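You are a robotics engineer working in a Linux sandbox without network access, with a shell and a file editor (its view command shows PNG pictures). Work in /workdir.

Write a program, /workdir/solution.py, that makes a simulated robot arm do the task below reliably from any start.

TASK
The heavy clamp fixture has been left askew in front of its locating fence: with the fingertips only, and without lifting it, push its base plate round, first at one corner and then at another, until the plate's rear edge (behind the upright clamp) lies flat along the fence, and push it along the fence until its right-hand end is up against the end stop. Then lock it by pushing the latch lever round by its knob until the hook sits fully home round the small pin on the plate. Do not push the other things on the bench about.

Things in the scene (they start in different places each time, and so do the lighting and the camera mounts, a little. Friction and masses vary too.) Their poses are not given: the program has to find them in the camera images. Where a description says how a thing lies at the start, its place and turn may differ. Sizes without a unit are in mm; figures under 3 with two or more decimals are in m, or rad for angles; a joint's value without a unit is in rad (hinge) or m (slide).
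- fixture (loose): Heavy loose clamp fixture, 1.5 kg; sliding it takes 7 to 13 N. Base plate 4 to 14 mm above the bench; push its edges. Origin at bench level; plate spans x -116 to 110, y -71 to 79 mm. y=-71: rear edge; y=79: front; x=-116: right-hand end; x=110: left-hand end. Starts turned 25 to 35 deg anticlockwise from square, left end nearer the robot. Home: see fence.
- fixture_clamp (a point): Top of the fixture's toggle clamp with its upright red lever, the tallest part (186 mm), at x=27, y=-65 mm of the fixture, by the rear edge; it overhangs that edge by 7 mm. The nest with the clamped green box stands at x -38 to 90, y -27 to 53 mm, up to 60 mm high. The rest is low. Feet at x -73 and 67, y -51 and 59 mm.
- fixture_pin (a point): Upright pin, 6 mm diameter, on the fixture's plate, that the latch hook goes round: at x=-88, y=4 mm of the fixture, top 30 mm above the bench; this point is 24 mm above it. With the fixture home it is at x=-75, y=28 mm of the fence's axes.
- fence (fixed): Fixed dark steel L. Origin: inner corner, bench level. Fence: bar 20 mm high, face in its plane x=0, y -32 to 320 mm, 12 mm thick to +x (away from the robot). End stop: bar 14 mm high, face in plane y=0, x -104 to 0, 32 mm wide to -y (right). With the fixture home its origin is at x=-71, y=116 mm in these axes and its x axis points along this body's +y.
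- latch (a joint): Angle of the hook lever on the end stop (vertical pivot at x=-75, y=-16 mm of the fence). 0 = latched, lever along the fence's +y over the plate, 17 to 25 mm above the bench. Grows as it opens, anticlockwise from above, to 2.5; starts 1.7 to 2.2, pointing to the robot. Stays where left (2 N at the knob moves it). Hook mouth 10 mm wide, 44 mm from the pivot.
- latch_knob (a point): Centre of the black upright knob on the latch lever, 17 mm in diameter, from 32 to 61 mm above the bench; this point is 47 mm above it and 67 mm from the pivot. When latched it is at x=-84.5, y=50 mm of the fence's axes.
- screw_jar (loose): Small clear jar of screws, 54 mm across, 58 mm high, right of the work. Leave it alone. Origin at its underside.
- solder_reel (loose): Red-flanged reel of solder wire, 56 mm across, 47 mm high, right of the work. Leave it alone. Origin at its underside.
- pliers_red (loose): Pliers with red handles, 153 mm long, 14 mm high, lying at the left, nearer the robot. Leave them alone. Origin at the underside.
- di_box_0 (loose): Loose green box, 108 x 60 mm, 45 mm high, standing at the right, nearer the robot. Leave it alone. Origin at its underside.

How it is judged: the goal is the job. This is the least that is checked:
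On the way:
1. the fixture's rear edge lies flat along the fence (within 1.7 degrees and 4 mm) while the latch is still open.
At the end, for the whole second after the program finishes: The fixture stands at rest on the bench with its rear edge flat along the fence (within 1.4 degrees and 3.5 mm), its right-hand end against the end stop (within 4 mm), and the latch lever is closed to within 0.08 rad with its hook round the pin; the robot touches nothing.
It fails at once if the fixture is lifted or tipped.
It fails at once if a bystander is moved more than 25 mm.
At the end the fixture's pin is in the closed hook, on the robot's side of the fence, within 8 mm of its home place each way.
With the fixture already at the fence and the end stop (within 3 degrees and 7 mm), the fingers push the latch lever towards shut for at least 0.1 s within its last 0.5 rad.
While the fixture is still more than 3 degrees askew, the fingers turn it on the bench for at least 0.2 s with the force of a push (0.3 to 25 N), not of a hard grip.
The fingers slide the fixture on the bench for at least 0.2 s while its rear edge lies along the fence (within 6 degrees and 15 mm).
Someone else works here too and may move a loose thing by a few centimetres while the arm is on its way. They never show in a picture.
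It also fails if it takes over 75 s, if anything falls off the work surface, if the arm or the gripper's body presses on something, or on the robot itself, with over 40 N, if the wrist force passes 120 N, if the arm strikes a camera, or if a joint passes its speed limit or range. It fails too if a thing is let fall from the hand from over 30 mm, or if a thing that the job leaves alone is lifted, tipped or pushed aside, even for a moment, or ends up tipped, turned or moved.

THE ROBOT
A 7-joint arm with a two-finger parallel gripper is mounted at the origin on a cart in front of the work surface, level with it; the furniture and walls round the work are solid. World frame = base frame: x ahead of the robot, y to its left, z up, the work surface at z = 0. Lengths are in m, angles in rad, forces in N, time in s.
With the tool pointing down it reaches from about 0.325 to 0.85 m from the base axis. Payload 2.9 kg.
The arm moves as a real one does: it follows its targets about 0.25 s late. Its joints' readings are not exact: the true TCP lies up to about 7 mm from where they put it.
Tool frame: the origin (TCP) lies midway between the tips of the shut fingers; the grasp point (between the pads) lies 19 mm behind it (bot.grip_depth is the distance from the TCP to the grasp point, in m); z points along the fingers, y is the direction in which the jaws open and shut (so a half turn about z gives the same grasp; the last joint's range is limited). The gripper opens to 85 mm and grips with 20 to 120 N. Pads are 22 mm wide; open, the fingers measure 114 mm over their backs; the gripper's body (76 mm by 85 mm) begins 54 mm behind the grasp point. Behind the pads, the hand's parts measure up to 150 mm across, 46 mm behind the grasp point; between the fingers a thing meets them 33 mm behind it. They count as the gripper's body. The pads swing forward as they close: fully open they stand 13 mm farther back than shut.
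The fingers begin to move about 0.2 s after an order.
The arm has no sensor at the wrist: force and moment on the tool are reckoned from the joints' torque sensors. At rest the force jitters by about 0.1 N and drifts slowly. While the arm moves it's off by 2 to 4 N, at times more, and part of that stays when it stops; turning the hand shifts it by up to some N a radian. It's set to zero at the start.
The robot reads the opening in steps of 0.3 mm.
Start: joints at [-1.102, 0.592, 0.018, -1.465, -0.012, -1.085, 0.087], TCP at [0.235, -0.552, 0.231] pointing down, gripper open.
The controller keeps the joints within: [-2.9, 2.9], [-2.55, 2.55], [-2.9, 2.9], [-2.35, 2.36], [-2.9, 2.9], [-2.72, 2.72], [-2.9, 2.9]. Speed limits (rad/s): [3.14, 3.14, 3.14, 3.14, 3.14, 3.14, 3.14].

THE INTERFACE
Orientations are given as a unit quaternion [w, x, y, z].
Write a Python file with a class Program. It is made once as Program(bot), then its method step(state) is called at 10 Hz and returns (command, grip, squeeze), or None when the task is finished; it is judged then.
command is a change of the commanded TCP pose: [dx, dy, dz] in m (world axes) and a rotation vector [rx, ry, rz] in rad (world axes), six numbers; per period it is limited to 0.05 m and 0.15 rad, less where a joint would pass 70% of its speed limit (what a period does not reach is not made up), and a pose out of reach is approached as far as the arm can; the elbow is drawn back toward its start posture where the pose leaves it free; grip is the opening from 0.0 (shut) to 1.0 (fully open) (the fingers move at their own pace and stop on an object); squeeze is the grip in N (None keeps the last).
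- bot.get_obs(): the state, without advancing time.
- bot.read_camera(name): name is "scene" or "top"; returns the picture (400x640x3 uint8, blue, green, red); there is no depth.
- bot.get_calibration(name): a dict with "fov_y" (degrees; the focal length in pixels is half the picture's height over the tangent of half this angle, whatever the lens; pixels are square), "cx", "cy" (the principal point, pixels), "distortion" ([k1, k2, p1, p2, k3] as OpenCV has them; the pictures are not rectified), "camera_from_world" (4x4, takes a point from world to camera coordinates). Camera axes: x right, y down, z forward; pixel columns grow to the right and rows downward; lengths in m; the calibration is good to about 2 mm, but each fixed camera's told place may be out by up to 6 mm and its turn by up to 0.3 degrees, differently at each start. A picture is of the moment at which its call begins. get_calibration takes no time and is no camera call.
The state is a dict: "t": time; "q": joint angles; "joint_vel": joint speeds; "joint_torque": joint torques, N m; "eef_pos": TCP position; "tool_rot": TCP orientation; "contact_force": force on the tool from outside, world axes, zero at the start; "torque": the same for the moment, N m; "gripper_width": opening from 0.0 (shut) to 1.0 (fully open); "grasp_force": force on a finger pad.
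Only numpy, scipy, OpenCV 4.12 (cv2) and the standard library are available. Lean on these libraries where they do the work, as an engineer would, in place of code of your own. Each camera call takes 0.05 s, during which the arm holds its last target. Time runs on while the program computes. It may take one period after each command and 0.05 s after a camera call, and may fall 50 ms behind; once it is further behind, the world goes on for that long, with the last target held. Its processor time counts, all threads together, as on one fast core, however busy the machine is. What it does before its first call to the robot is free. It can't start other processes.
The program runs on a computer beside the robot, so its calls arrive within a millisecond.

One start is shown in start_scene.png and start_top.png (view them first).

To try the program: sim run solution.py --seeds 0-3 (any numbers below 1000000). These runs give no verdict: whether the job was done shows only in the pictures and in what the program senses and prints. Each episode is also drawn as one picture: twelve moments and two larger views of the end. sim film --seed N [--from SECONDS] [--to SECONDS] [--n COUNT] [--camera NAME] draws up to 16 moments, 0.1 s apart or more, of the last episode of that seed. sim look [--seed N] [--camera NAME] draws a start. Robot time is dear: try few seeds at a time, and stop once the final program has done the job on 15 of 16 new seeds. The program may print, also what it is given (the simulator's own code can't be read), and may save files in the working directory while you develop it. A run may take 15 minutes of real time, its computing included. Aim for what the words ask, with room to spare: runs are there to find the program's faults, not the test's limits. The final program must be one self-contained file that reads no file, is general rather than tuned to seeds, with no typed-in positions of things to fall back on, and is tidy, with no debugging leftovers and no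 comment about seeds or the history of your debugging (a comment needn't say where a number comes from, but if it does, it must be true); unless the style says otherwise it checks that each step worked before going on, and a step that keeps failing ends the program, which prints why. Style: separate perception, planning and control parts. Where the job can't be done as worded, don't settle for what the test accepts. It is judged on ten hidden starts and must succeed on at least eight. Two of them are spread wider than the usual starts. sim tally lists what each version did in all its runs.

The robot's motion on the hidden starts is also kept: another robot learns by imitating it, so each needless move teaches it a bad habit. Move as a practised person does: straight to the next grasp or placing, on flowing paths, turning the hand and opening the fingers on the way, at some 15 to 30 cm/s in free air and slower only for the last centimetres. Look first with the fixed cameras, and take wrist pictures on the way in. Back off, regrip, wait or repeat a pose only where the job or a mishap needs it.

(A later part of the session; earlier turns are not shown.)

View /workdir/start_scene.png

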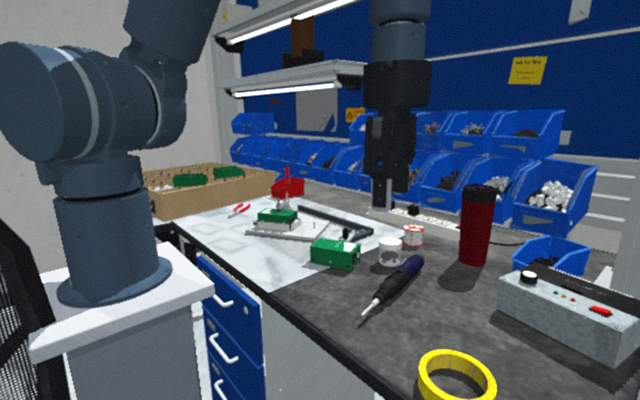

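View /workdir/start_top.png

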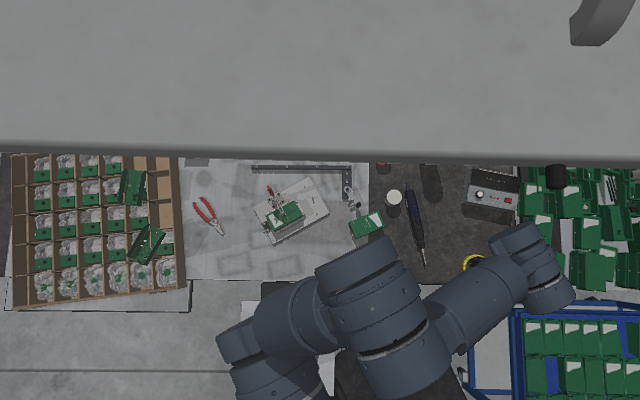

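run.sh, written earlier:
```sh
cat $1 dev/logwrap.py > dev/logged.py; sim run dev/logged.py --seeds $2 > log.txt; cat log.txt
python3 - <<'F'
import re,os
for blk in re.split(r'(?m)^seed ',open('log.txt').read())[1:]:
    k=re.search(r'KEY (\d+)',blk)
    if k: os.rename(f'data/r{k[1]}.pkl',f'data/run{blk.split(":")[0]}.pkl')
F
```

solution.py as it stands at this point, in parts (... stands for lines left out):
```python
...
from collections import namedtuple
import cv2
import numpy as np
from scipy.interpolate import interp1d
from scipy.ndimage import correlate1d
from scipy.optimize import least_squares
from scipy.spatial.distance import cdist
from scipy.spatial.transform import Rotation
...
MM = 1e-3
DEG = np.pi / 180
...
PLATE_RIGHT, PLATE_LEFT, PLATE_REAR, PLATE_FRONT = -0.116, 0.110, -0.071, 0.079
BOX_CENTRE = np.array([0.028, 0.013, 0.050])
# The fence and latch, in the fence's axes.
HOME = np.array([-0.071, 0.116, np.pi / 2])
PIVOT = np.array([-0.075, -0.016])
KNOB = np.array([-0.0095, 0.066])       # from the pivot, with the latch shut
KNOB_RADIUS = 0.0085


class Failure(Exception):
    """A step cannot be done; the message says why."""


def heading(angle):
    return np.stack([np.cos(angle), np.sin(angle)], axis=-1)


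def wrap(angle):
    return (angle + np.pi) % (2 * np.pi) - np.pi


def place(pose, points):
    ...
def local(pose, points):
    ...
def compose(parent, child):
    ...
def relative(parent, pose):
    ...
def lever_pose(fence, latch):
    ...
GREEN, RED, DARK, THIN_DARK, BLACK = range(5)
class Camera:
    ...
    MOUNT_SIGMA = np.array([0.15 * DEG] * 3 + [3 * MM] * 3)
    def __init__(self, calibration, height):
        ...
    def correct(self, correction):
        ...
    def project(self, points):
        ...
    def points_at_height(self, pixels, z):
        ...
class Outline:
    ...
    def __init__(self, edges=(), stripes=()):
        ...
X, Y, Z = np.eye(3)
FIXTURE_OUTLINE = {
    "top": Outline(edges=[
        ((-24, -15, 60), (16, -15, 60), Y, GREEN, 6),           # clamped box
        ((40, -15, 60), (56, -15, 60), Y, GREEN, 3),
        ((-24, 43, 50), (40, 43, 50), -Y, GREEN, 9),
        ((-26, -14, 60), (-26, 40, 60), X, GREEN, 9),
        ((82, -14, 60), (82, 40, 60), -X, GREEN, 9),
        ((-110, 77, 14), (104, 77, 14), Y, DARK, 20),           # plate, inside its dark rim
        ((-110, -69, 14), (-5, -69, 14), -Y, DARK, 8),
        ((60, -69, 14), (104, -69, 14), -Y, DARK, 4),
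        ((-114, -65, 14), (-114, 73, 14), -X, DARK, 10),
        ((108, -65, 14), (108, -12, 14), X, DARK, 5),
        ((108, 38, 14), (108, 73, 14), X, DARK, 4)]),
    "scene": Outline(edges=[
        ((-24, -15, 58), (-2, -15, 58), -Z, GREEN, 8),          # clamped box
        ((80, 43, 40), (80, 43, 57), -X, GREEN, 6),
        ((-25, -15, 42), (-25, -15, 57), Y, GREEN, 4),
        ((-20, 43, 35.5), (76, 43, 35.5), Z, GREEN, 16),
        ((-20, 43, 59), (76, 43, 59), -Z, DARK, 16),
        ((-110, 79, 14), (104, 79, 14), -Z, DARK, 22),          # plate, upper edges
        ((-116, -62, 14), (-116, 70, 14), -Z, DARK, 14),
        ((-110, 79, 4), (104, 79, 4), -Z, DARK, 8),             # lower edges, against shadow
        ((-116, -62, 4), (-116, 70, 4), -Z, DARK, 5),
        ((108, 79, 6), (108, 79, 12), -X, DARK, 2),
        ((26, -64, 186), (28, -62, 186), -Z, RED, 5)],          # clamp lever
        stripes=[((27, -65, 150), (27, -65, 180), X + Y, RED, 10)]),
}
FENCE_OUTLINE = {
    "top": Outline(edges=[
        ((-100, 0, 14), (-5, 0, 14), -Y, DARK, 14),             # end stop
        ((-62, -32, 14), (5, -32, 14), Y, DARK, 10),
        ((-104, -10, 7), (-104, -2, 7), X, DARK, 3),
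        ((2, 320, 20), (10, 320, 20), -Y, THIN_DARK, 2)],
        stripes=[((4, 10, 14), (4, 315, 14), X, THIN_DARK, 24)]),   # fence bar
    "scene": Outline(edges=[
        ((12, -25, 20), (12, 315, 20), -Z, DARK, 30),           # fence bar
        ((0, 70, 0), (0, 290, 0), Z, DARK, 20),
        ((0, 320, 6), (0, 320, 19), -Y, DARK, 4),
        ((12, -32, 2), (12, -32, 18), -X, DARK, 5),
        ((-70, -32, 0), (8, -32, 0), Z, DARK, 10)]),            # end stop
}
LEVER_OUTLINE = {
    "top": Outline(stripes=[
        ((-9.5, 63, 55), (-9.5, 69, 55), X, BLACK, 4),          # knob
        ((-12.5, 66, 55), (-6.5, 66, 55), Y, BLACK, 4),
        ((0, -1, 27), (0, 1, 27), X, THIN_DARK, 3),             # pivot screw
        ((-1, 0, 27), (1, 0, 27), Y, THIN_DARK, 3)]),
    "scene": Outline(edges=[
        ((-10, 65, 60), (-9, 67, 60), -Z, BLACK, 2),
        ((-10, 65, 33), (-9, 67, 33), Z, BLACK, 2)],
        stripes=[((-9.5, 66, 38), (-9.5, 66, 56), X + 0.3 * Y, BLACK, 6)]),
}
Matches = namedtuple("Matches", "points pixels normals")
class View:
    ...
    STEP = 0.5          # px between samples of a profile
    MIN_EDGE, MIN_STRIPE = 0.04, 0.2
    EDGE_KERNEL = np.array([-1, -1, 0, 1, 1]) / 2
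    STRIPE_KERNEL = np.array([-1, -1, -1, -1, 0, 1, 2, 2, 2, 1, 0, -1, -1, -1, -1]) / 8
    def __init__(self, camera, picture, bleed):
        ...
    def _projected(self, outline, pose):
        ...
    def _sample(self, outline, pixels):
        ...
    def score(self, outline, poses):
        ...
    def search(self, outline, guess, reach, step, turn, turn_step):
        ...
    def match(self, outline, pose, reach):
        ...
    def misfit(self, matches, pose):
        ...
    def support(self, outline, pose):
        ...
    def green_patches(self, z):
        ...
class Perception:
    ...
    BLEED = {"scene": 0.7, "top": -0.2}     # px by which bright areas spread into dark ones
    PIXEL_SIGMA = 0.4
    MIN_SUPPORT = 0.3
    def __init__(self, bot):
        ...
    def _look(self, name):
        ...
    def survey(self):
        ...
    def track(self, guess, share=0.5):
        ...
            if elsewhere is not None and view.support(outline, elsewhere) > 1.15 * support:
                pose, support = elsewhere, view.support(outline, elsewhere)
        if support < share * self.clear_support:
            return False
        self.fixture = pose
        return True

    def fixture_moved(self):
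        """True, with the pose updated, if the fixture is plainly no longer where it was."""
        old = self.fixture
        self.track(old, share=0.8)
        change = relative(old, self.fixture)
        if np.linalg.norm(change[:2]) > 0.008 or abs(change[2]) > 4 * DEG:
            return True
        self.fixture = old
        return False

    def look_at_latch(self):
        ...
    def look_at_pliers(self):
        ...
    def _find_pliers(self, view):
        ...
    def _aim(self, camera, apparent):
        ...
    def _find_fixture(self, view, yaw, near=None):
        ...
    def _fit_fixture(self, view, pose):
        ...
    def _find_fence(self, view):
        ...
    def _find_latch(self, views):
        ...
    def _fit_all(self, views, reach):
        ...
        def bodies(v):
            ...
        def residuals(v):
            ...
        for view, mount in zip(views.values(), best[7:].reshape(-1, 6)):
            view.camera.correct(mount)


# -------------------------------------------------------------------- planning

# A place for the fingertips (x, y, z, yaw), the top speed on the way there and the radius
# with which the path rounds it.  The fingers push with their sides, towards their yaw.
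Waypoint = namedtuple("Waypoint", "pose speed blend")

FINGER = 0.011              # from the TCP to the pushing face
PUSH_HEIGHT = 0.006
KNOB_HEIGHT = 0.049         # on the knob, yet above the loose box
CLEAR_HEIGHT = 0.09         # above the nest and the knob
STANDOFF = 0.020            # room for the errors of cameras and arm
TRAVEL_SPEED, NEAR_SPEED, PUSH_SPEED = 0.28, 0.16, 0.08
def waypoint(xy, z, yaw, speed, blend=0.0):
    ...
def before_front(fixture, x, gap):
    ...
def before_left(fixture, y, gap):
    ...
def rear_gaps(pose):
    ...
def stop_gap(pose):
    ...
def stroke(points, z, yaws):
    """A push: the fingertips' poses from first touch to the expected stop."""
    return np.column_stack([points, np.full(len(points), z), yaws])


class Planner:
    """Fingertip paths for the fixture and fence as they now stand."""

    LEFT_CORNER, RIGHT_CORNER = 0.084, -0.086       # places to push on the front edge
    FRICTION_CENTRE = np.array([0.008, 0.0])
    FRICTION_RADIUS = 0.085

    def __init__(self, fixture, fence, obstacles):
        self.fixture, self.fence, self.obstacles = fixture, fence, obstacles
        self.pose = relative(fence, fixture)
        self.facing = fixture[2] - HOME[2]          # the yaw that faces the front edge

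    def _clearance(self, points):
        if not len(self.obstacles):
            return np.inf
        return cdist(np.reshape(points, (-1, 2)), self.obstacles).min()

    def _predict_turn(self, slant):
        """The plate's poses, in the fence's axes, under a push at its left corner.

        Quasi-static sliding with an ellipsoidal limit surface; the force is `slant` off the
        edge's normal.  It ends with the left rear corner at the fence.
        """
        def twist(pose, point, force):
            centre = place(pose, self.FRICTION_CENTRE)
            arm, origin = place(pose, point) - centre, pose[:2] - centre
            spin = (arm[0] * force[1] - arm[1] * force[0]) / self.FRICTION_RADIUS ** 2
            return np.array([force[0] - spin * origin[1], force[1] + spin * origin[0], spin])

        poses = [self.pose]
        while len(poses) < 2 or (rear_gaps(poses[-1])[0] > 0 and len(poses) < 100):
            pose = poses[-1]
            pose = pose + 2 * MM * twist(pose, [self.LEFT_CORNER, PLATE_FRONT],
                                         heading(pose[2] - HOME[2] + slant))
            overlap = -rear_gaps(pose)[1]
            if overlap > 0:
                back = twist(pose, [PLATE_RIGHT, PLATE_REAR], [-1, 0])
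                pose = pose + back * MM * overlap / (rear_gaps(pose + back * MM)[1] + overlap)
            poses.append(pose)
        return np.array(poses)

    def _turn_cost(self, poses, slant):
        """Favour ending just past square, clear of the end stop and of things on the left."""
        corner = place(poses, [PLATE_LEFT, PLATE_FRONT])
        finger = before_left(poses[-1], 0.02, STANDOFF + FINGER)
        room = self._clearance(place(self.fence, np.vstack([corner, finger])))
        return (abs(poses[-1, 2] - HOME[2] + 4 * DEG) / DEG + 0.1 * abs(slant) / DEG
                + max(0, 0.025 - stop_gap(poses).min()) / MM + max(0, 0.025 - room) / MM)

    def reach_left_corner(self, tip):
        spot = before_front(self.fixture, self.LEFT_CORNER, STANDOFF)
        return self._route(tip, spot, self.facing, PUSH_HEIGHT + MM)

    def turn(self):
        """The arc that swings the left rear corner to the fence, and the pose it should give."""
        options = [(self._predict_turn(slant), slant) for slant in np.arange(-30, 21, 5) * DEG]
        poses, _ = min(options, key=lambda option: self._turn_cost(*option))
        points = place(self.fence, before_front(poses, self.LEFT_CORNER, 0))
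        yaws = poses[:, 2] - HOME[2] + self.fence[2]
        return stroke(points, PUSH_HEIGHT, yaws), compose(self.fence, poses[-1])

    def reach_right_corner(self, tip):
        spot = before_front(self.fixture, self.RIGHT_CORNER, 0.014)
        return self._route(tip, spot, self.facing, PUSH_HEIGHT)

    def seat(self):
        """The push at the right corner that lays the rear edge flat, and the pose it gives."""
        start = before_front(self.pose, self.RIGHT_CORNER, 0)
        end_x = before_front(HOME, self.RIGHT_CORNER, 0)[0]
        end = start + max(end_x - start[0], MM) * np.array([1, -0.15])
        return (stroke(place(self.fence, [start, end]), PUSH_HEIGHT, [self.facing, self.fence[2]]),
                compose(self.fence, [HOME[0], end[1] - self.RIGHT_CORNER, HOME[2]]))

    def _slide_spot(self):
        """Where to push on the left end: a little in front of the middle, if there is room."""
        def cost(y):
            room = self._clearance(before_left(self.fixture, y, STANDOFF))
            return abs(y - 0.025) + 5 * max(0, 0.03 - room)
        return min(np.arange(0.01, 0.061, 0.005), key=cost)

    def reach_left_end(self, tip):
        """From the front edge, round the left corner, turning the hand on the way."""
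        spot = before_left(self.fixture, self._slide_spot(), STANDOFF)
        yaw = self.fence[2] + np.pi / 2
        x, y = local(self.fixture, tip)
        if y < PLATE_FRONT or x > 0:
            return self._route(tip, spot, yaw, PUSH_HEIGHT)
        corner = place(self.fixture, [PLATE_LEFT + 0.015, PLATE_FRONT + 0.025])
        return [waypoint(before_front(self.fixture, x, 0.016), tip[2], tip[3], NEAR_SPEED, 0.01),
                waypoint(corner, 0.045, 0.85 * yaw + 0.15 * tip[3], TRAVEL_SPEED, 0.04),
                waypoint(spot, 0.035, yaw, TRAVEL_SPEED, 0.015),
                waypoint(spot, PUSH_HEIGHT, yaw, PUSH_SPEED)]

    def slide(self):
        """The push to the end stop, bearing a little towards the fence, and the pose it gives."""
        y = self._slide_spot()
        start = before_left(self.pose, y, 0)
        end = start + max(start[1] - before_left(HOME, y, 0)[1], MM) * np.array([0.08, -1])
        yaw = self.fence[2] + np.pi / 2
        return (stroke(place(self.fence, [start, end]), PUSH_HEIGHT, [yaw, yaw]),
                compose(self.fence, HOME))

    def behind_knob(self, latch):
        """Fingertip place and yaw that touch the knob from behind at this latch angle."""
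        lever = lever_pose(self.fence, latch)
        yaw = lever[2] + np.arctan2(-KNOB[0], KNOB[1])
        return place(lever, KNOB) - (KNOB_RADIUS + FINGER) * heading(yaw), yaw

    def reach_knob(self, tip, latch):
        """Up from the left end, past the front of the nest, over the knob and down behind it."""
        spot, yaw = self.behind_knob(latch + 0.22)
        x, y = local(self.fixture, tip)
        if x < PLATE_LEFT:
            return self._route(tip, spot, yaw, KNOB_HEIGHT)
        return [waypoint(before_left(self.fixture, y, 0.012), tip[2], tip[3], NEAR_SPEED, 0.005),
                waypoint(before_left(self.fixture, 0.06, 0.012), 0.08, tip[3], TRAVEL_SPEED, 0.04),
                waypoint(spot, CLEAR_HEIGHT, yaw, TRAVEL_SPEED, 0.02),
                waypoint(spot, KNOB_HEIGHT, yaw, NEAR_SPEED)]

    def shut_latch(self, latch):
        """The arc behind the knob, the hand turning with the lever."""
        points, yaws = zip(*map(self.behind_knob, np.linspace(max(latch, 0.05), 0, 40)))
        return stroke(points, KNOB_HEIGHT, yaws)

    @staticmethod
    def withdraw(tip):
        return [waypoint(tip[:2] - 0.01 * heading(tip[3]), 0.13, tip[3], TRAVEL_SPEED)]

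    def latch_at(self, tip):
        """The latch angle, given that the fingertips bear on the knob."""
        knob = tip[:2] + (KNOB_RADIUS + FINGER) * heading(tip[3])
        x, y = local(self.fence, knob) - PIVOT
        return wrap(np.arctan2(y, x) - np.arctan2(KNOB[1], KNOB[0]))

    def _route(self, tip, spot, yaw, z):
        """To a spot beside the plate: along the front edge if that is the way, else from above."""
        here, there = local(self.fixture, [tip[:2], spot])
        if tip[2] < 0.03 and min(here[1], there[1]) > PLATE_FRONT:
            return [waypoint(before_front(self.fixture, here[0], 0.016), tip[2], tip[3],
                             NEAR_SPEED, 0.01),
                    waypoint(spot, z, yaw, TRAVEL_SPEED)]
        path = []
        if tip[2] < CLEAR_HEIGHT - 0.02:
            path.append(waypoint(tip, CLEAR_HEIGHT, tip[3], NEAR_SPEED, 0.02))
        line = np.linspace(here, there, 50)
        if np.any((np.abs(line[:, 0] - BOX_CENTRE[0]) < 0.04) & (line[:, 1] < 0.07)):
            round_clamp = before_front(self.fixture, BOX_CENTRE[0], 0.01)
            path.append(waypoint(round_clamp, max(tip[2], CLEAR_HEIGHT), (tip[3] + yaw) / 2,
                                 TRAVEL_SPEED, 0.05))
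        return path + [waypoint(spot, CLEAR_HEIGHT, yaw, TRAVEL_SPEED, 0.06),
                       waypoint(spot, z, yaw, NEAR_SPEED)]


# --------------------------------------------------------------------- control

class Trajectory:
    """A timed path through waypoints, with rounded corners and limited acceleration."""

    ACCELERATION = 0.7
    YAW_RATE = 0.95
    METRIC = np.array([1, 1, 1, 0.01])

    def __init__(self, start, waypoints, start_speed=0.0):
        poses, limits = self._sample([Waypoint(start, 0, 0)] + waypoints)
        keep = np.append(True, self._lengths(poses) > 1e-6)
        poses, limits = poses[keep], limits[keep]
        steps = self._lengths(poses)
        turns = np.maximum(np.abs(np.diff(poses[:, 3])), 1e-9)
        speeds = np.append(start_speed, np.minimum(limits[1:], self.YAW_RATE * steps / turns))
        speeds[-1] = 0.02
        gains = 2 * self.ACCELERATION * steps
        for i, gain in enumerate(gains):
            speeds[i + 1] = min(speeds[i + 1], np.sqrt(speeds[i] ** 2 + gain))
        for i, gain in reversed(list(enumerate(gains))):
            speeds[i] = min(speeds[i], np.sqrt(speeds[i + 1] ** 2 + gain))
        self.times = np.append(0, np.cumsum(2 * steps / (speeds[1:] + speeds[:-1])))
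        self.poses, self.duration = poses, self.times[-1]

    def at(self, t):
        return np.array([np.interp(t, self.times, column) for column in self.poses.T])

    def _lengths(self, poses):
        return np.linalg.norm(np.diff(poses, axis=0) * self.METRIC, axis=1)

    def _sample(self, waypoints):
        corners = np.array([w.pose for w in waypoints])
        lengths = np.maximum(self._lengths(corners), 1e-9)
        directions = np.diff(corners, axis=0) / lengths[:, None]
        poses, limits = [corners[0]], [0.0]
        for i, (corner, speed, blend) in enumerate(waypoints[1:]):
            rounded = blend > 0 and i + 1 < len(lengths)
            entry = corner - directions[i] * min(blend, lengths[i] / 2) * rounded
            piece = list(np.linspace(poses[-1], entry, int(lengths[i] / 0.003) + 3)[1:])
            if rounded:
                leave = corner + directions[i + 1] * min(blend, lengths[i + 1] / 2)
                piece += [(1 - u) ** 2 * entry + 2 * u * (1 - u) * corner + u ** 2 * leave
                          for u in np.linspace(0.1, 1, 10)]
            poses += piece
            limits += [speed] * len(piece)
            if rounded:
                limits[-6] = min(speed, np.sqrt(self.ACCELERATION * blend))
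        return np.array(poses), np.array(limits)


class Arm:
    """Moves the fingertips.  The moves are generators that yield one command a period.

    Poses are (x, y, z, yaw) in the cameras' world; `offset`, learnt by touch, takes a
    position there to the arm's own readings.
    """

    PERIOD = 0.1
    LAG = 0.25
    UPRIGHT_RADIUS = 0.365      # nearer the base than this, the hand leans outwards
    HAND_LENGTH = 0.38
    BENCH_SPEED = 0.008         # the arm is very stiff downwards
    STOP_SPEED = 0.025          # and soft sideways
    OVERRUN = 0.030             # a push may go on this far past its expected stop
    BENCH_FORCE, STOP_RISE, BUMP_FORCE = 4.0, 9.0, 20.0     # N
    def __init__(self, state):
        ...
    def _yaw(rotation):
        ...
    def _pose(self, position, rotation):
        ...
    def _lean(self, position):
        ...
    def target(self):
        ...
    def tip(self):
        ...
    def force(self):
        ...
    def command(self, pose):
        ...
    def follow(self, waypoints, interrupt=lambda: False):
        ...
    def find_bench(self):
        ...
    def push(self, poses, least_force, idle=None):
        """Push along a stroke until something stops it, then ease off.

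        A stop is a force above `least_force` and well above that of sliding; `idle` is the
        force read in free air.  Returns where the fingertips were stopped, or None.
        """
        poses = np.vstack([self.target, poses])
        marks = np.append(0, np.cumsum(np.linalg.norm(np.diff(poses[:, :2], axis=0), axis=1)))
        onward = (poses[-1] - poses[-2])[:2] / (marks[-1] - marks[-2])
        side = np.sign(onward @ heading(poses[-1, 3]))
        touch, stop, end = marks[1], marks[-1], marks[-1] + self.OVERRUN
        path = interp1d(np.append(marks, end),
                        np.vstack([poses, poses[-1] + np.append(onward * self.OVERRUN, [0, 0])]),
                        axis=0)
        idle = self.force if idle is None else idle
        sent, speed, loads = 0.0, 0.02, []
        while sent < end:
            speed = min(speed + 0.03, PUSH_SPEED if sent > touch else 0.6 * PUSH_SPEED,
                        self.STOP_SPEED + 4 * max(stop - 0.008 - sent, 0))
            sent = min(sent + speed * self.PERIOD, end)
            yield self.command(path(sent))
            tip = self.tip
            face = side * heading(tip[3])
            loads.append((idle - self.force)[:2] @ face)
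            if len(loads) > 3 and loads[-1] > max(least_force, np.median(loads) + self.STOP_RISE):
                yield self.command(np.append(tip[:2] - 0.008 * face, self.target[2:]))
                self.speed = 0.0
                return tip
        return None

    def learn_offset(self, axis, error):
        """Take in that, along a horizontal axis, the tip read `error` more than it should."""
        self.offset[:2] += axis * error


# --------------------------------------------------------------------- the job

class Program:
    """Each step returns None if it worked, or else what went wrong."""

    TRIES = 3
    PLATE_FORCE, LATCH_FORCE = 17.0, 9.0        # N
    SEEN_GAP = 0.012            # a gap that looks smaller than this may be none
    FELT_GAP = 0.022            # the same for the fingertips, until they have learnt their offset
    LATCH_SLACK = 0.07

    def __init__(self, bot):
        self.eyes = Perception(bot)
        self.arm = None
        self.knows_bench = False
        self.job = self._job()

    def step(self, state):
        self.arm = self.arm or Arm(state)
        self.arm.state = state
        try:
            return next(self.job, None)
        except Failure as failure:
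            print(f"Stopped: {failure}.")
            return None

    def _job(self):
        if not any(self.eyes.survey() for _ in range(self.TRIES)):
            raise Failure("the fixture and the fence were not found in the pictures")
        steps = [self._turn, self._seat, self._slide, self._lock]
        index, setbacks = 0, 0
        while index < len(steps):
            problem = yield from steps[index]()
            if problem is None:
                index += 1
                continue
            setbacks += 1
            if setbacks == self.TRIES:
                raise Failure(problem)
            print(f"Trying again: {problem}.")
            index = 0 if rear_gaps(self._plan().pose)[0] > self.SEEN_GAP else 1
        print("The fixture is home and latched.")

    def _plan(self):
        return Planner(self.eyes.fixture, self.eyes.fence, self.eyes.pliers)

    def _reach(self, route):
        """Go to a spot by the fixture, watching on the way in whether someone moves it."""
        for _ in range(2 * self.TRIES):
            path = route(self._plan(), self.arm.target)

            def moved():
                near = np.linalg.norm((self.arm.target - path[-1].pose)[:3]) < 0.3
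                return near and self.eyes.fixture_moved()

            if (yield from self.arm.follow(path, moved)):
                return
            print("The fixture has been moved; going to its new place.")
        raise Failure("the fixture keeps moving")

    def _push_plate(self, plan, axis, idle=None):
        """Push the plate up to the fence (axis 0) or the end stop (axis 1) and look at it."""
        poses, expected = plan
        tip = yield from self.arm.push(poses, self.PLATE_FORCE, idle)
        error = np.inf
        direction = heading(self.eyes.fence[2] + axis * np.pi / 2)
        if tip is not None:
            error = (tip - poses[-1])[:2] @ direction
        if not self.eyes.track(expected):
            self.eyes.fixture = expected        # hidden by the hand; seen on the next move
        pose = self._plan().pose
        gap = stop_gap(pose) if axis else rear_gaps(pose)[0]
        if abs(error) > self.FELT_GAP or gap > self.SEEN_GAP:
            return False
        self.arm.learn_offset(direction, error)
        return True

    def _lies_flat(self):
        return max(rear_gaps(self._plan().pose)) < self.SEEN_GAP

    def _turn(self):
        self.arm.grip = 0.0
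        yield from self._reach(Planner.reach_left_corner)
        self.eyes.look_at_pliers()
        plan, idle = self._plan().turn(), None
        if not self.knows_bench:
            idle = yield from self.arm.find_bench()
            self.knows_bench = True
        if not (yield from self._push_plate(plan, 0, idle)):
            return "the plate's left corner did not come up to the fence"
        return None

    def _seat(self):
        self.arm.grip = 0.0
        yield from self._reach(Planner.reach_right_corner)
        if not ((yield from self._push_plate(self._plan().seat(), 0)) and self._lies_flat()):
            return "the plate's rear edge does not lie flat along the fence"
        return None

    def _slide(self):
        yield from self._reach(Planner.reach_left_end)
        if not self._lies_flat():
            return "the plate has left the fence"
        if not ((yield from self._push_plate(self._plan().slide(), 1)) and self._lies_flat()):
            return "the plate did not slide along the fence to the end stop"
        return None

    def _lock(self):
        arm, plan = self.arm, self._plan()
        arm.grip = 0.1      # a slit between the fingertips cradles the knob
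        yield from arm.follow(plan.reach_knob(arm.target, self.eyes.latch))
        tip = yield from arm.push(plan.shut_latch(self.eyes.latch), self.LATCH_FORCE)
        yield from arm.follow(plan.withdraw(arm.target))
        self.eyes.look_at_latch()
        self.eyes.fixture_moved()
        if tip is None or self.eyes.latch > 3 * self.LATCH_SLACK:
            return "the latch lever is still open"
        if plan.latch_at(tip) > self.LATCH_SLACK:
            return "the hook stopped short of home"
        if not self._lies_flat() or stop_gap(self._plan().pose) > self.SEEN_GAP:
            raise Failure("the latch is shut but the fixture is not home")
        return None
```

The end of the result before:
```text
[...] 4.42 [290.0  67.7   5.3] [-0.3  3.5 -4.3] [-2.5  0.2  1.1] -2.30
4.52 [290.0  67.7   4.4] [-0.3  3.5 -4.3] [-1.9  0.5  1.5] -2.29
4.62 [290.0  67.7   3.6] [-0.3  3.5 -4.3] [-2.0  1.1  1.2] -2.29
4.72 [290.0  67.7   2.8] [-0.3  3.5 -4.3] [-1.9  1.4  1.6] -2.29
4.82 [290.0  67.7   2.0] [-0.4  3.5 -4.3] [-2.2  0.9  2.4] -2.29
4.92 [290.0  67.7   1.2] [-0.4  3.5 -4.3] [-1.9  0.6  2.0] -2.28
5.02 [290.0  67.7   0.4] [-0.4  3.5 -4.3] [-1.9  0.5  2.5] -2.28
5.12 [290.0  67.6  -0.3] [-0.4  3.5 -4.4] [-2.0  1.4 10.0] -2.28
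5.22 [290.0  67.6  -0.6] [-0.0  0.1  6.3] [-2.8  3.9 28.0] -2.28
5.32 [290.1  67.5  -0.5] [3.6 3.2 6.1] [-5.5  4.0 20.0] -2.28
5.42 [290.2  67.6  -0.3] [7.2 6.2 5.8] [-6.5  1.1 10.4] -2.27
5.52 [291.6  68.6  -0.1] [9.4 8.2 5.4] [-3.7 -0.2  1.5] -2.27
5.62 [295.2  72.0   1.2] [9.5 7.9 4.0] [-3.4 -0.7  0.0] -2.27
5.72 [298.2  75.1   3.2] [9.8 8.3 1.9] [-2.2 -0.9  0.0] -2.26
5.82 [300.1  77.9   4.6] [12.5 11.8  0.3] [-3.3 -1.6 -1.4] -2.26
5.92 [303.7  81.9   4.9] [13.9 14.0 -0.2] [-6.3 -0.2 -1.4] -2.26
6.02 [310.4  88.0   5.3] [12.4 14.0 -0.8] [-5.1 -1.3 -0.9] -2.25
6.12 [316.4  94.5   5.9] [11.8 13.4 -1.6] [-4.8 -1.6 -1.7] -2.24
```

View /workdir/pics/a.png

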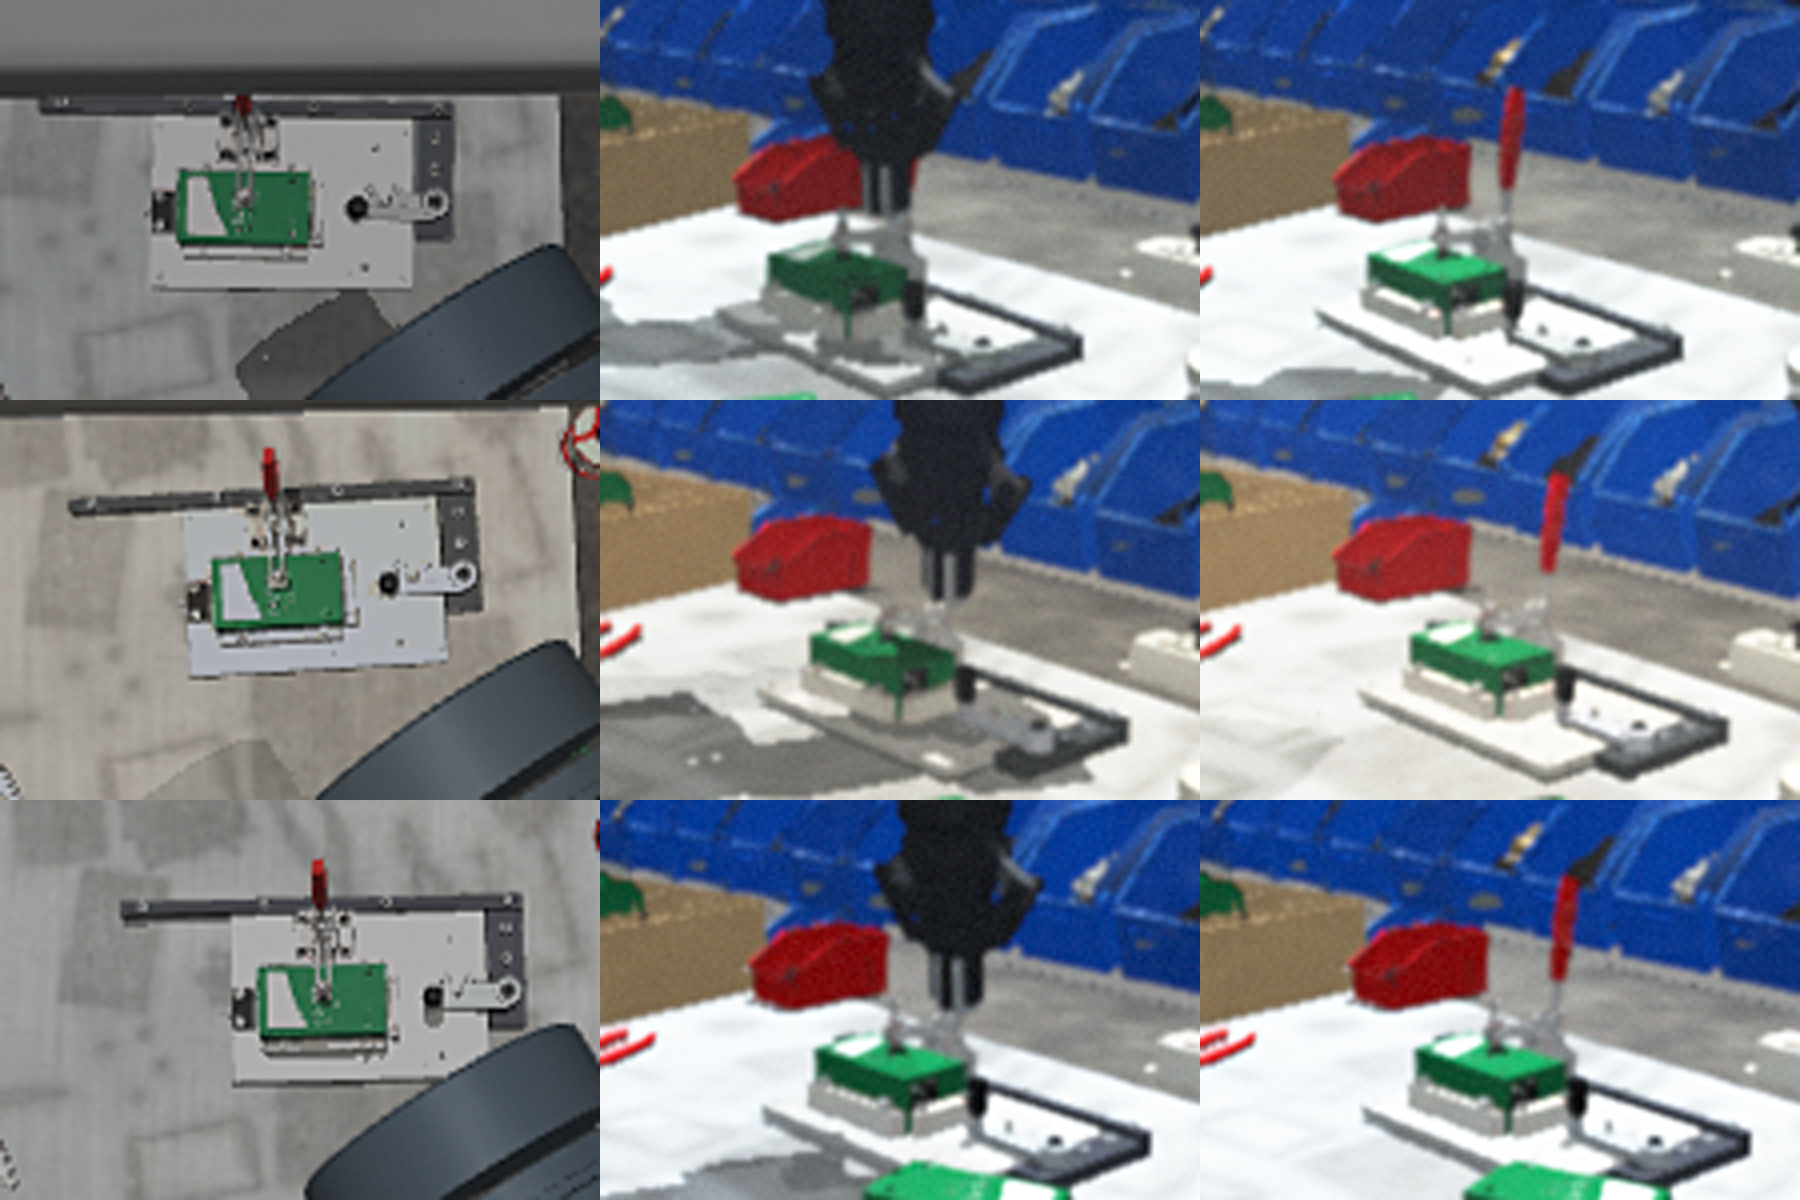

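```bash
cd /workdir; python3 - <<'E'
s=open('solution.py').read()
def cut(a,b,new):
    global s
    i=s.index(a);j=s.index(b,i) if b else len(s);s=s[:i]+new+s[j:]
def rep(a,b):
    global s
    assert a in s,a
    s=s.replace(a,b)
cut("class Failure","\n\ndef heading",'''class Failure(Exception):
    """A step did not work: why, and how many steps further back to start again."""

    def __init__(self, why, back=0):
        super().__init__(why)
        self.back = back
''')
rep("STOP_SPEED = 0.025 ","STOP_SPEED = 0.022 ")
rep("4.0, 9.0, 20.0 ","4.0, 9.0, 25.0 ")
cut("        onward = (poses[-1]","        touch, stop",'''        side = np.sign((poses[-1] - poses[-2])[:2] @ heading(poses[-1, 3]))
        onward = side * heading(poses[-1, 3])
''')
rep('''            if len(loads) > 3 and loads[-1] > max(least_force, np.median(loads) + self.STOP_RISE):
''','''            limit = max(least_force if sent > stop - 0.02 else self.BUMP_FORCE,
                        min(np.median(loads) + self.STOP_RISE, self.BUMP_FORCE))
            if len(loads) > 3 and loads[-1] > limit:
''')
rep("The fingers push with their sides, towards their yaw.","The fingers push with their sides, along their yaw.")
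rep("def fixture_moved(self):","def fixture_moved(self, tolerance):")
rep("> 0.008 or abs(change[2]) > 4 * DEG:","> tolerance or abs(change[2]) * PLATE_LEFT > tolerance:")
cut("class Program:",None,'''class Program:
    """Turn, seat, slide, lock.  A step that did not work raises Failure and is tried again."""

    TRIES = 3
    PLATE_FORCE, LATCH_FORCE = 17.0, 9.0        # N
    SEEN_GAP = 0.014            # a gap that looks smaller than this may be none
    LATCH_SLACK = 0.05

    def __init__(self, bot):
        self.eyes = Perception(bot)
        self.arm = None
        self.knows_bench = False
        self.job = self._job()

    def step(self, state):
        self.arm = self.arm or Arm(state)
        self.arm.state = state
        try:
            return next(self.job, None)
        except Failure as failure:
            print(f"Stopped: {failure}.")
            return None

    def _job(self):
        if not any(self.eyes.survey() for _ in range(self.TRIES)):
            raise Failure("the fixture and the fence were not found in the pictures")
        steps = [self._turn, self._seat, self._slide, self._lock]
        failures = [0] * len(steps)
        index = 0
        while index < len(steps):
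            try:
                yield from steps[index]()
                index += 1
            except Failure as failure:
                failures[index] += 1
                if failures[index] == self.TRIES:
                    raise
                print(f"Trying again: {failure}.")
                index -= failure.back
                self.eyes.track(self.eyes.fixture)
        print("The fixture is home and latched.")

    def _plan(self):
        return Planner(self.eyes.fixture, self.eyes.fence, self.eyes.pliers)

    def _reach(self, route, tolerance):
        """Go to a spot by the fixture, watching on the way in whether someone moves it."""
        self.arm.grip = 0.0
        for _ in range(2 * self.TRIES):
            path = route(self._plan(), self.arm.target)

            def moved():
                near = np.linalg.norm((self.arm.target - path[-1].pose)[:3]) < 0.3
                return near and self.eyes.fixture_moved(tolerance)

            if (yield from self.arm.follow(path, moved)):
                return
            print("The fixture is not where it was; going to its new place.")
        raise Failure("the fixture keeps moving")

    def _push_plate(self, plan, axis, idle=None):
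        """Push the plate to a stop; returns how far along `axis` that was from the expected."""
        poses, self.eyes.fixture = plan
        tip = yield from self.arm.push(poses, self.PLATE_FORCE, idle)
        return np.inf if tip is None else (tip - poses[-1])[:2] @ axis

    def _check_flat(self):
        if max(rear_gaps(self._plan().pose)) > self.SEEN_GAP:
            raise Failure("the plate does not lie along the fence", back=2)

    def _turn(self):
        """Push the left corner round until the plate meets the fence."""
        yield from self._reach(Planner.reach_left_corner, 0.008)
        self.eyes.look_at_pliers()
        plan, idle = self._plan().turn(), None
        if not self.knows_bench:
            idle = yield from self.arm.find_bench()
            self.knows_bench = True
        across = heading(self.eyes.fence[2])
        error = yield from self._push_plate(plan, across, idle)
        self.eyes.track(self.eyes.fixture)
        if abs(error) > STANDOFF or rear_gaps(self._plan().pose)[0] > self.SEEN_GAP:
            raise Failure("the plate's left corner did not come up to the fence")
        self.arm.learn_offset(across, error)

    def _seat(self):
        """Push the right corner in; the edge is flat if it stops as far in as the left one did."""
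        yield from self._reach(Planner.reach_right_corner, self.SEEN_GAP)
        across = heading(self.eyes.fence[2])
        error = yield from self._push_plate(self._plan().seat(), across)
        if abs(error) > 0.006:
            raise Failure("the plate's two corners did not stop level with each other", back=1)
        self.arm.learn_offset(across, error)

    def _slide(self):
        """Push the left end until the right one meets the end stop."""
        yield from self._reach(Planner.reach_left_end, self.SEEN_GAP)
        self._check_flat()
        along = heading(self.eyes.fence[2] + np.pi / 2)
        error = yield from self._push_plate(self._plan().slide(), along)
        self.eyes.track(self.eyes.fixture)
        self._check_flat()
        if abs(error) > STANDOFF or stop_gap(self._plan().pose) > self.SEEN_GAP:
            raise Failure("the plate did not come up to the end stop", back=1)
        self.arm.learn_offset(along, error)

    def _lock(self):
        """Push the knob round; the hook goes fully home only if the pin is in its place."""
        arm, plan = self.arm, self._plan()
        arm.grip = 0.1      # a slit between the fingertips cradles the knob
        yield from arm.follow(plan.reach_knob(arm.target, self.eyes.latch))
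        tip = yield from arm.push(plan.shut_latch(self.eyes.latch), self.LATCH_FORCE)
        yield from arm.follow(plan.withdraw(arm.target))
        if tip is None or plan.latch_at(tip) < -3 * self.LATCH_SLACK:
            self.eyes.look_at_latch()
            raise Failure("the fingertips lost the latch's knob")
        self.eyes.latch = plan.latch_at(tip)
        if self.eyes.latch > self.LATCH_SLACK:
            raise Failure("the hook stopped short of home", back=2)
''')
open('solution.py','w').write(s)
E
bash dev/run.sh solution.py 10-13 | grep -v -e KEY -e drawn
```

```text
seed 10: ran (25.13 s, 0.23 s of it while the program computed)
  peaks (forces smoothed over 0.04 s; joint_speed as a share of its limit): {'wrist_N': 33.59, 'joint_speed': 0.37}
  printed:
    push t=8.3 [-7.2  1.1 -0.6] off [ 0.   0.  -2.1] F [-21.   2.   8.]
      track 0.5 True guess [-73.5 162.3  86.8] seen [-74.6 173.4  85.6]
    push t=10.8 [ 1.8 -0.6 -0.5] off [-7.2  0.2 -2.1] F [-24.   3.  25.]
    push t=15.8 [-0.6 -7.6  0.8] off [-5.4  0.2 -2.1] F [-2. 25. -7.]
      track 0.5 True guess [-71. 116.  90.] seen [-68.4 119.   90. ]
    push t=20.8 [ 2.3 -2.1 -0.5] off [-5.6 -7.5 -2.1] F [-15.  -6.  10.]
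      felt latch -0.032
      felt latch -0.032
    The fixture is home and latched.
      seen latch -0.032 done at 21.5
      TOP final [-70.8 114.9  89.3] 0.83 latch -0.000
seed 11: ran (25.51 s, 0.36 s of it while the program computed)
  peaks (forces smoothed over 0.04 s; joint_speed as a share of its limit): {'wrist_N': 33.33, 'joint_speed': 0.36}
  printed:
    push t=8.6 [ 6.8 -2.3  0.2] off [ 0.   0.  -2.2] F [-23.   6.  24.]
      track 0.5 True guess [-79.1 202.9  84.6] seen [-76.5 204.2  81.7]
      track 0.8 True guess [-76.5 204.2  81.7] seen [-79.  194.1  84.1]
    push t=11.2 [ 0.5 -0.4 -0.3] off [ 6.9 -0.3 -2.2] F [-24.   3.  26.]
      track 0.8 True guess [-71.  215.5  90. ] seen [-65.1 207.9  88.4]
      track 0.8 True guess [-71.  215.5  90. ] seen [-62.9 208.   90.4]
      track 0.8 True guess [-71.  215.5  90. ] seen [-65.8 206.9  88. ]
      track 0.8 True guess [-71.  215.5  90. ] seen [-65.4 207.   88.6]
      track 0.8 True guess [-71.  215.5  90. ] seen [-64.7 207.8  88.6]
      track 0.8 True guess [-71.  215.5  90. ] seen [-64.6 208.1  88. ]
      track 0.8 True guess [-71.  215.5  90. ] seen [-65.2 207.2  88.4]
      track 0.8 True guess [-71.  215.5  90. ] seen [-64.9 207.7  88.5]
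      track 0.8 True guess [-71.  215.5  90. ] seen [-65.3 207.7  88.4]
      track 0.8 True guess [-71.  215.5  90. ] seen [-65.3 207.4  88.4]
      track 0.8 True guess [-71.  215.5  90. ] seen [-65.2 207.7  88.3]
      track 0.8 True guess [-71.  215.5  90. ] seen [-64.7 208.2  88.5]
      track 0.8 True guess [-71.  215.5  90. ] seen [-64.9 207.8  88.6]
      track 0.8 True guess [-71.  215.5  90. ] seen [-64.5 208.   88.4]
    push t=16.1 [0.4 2.  0.6] off [ 7.4 -0.3 -2.2] F [ 4. 24. 13.]
      track 0.5 True guess [-71. 116.  90.] seen [-64.6 124.5  89. ]
    push t=21.4 [ 2.2 -3.2  0.5] off [ 7.5  1.7 -2.2] F [-15. -10.  16.]
      felt latch -0.029
      felt latch -0.029
    The fixture is home and latched.
      seen latch -0.029 done at 22.1
      TOP final [-67.3 121.5  90.2] 0.99 latch -0.050
seed 12: ran (25.44 s, 0.39 s of it while the program computed)
  peaks (forces smoothed over 0.04 s; joint_speed as a share of its limit): {'wrist_N': 32.75, 'joint_speed': 0.39}
  printed:
    push t=8.2 [-7.   1.5 -0.5] off [ 0.   0.  -2.2] F [-24.   6.  15.]
      track 0.5 True guess [-75.4 158.1  86.5] seen [-78.7 166.2  84. ]
    push t=10.8 [ 1.5 -0.5 -0.3] off [-7.1  0.2 -2.2] F [-24.  -1.  25.]
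    push t=15.7 [-1.4 -8.9 -1.3] off [-5.5  0.2 -2.2] F [-5. 27. -9.]
      track 0.5 True guess [-71. 116.  90.] seen [-68.  118.5  89.7]
    push t=21.1 [ 3.2  0.7 -2.6] off [-5.8 -8.7 -2.2] F [-20.  -1.  22.]
      felt latch -0.049
      felt latch -0.049
    The fixture is home and latched.
      seen latch -0.049 done at 21.8
      TOP final [-70.2 116.1  90. ] 0.98 latch 0.025
seed 13: ran (24.98 s, 0.23 s of it while the program computed)
  peaks (forces smoothed over 0.04 s; joint_speed as a share of its limit): {'wrist_N': 34.55, 'joint_speed': 0.36}
  printed:
    push t=7.8 [-8.  -0.  -0.9] off [ 0.   0.  -2.1] F [-23.  -4.  16.]
      track 0.5 True guess [-78.6 193.   85.3] seen [-79.9 201.4  82.7]
    push t=10.4 [ 0.2 -0.3 -0.4] off [-8.   0.2 -2.1] F [-23.   1.  23.]
    push t=15.7 [-1.  -8.1 -1.2] off [-7.8  0.2 -2.1] F [ 2. 23.  4.]
      track 0.5 True guess [-71. 116.  90.] seen [-70.  119.1  90.7]
    push t=21.0 [ 2.1 -3.8  0.2] off [-8.  -8.  -2.1] F [-13. -14.  12.]
      felt latch -0.026
      felt latch -0.026
    The fixture is home and latched.
      seen latch -0.026 done at 21.7
      TOP final [-72.4 116.9  90. ] 0.69 latch -0.000
4 run
```

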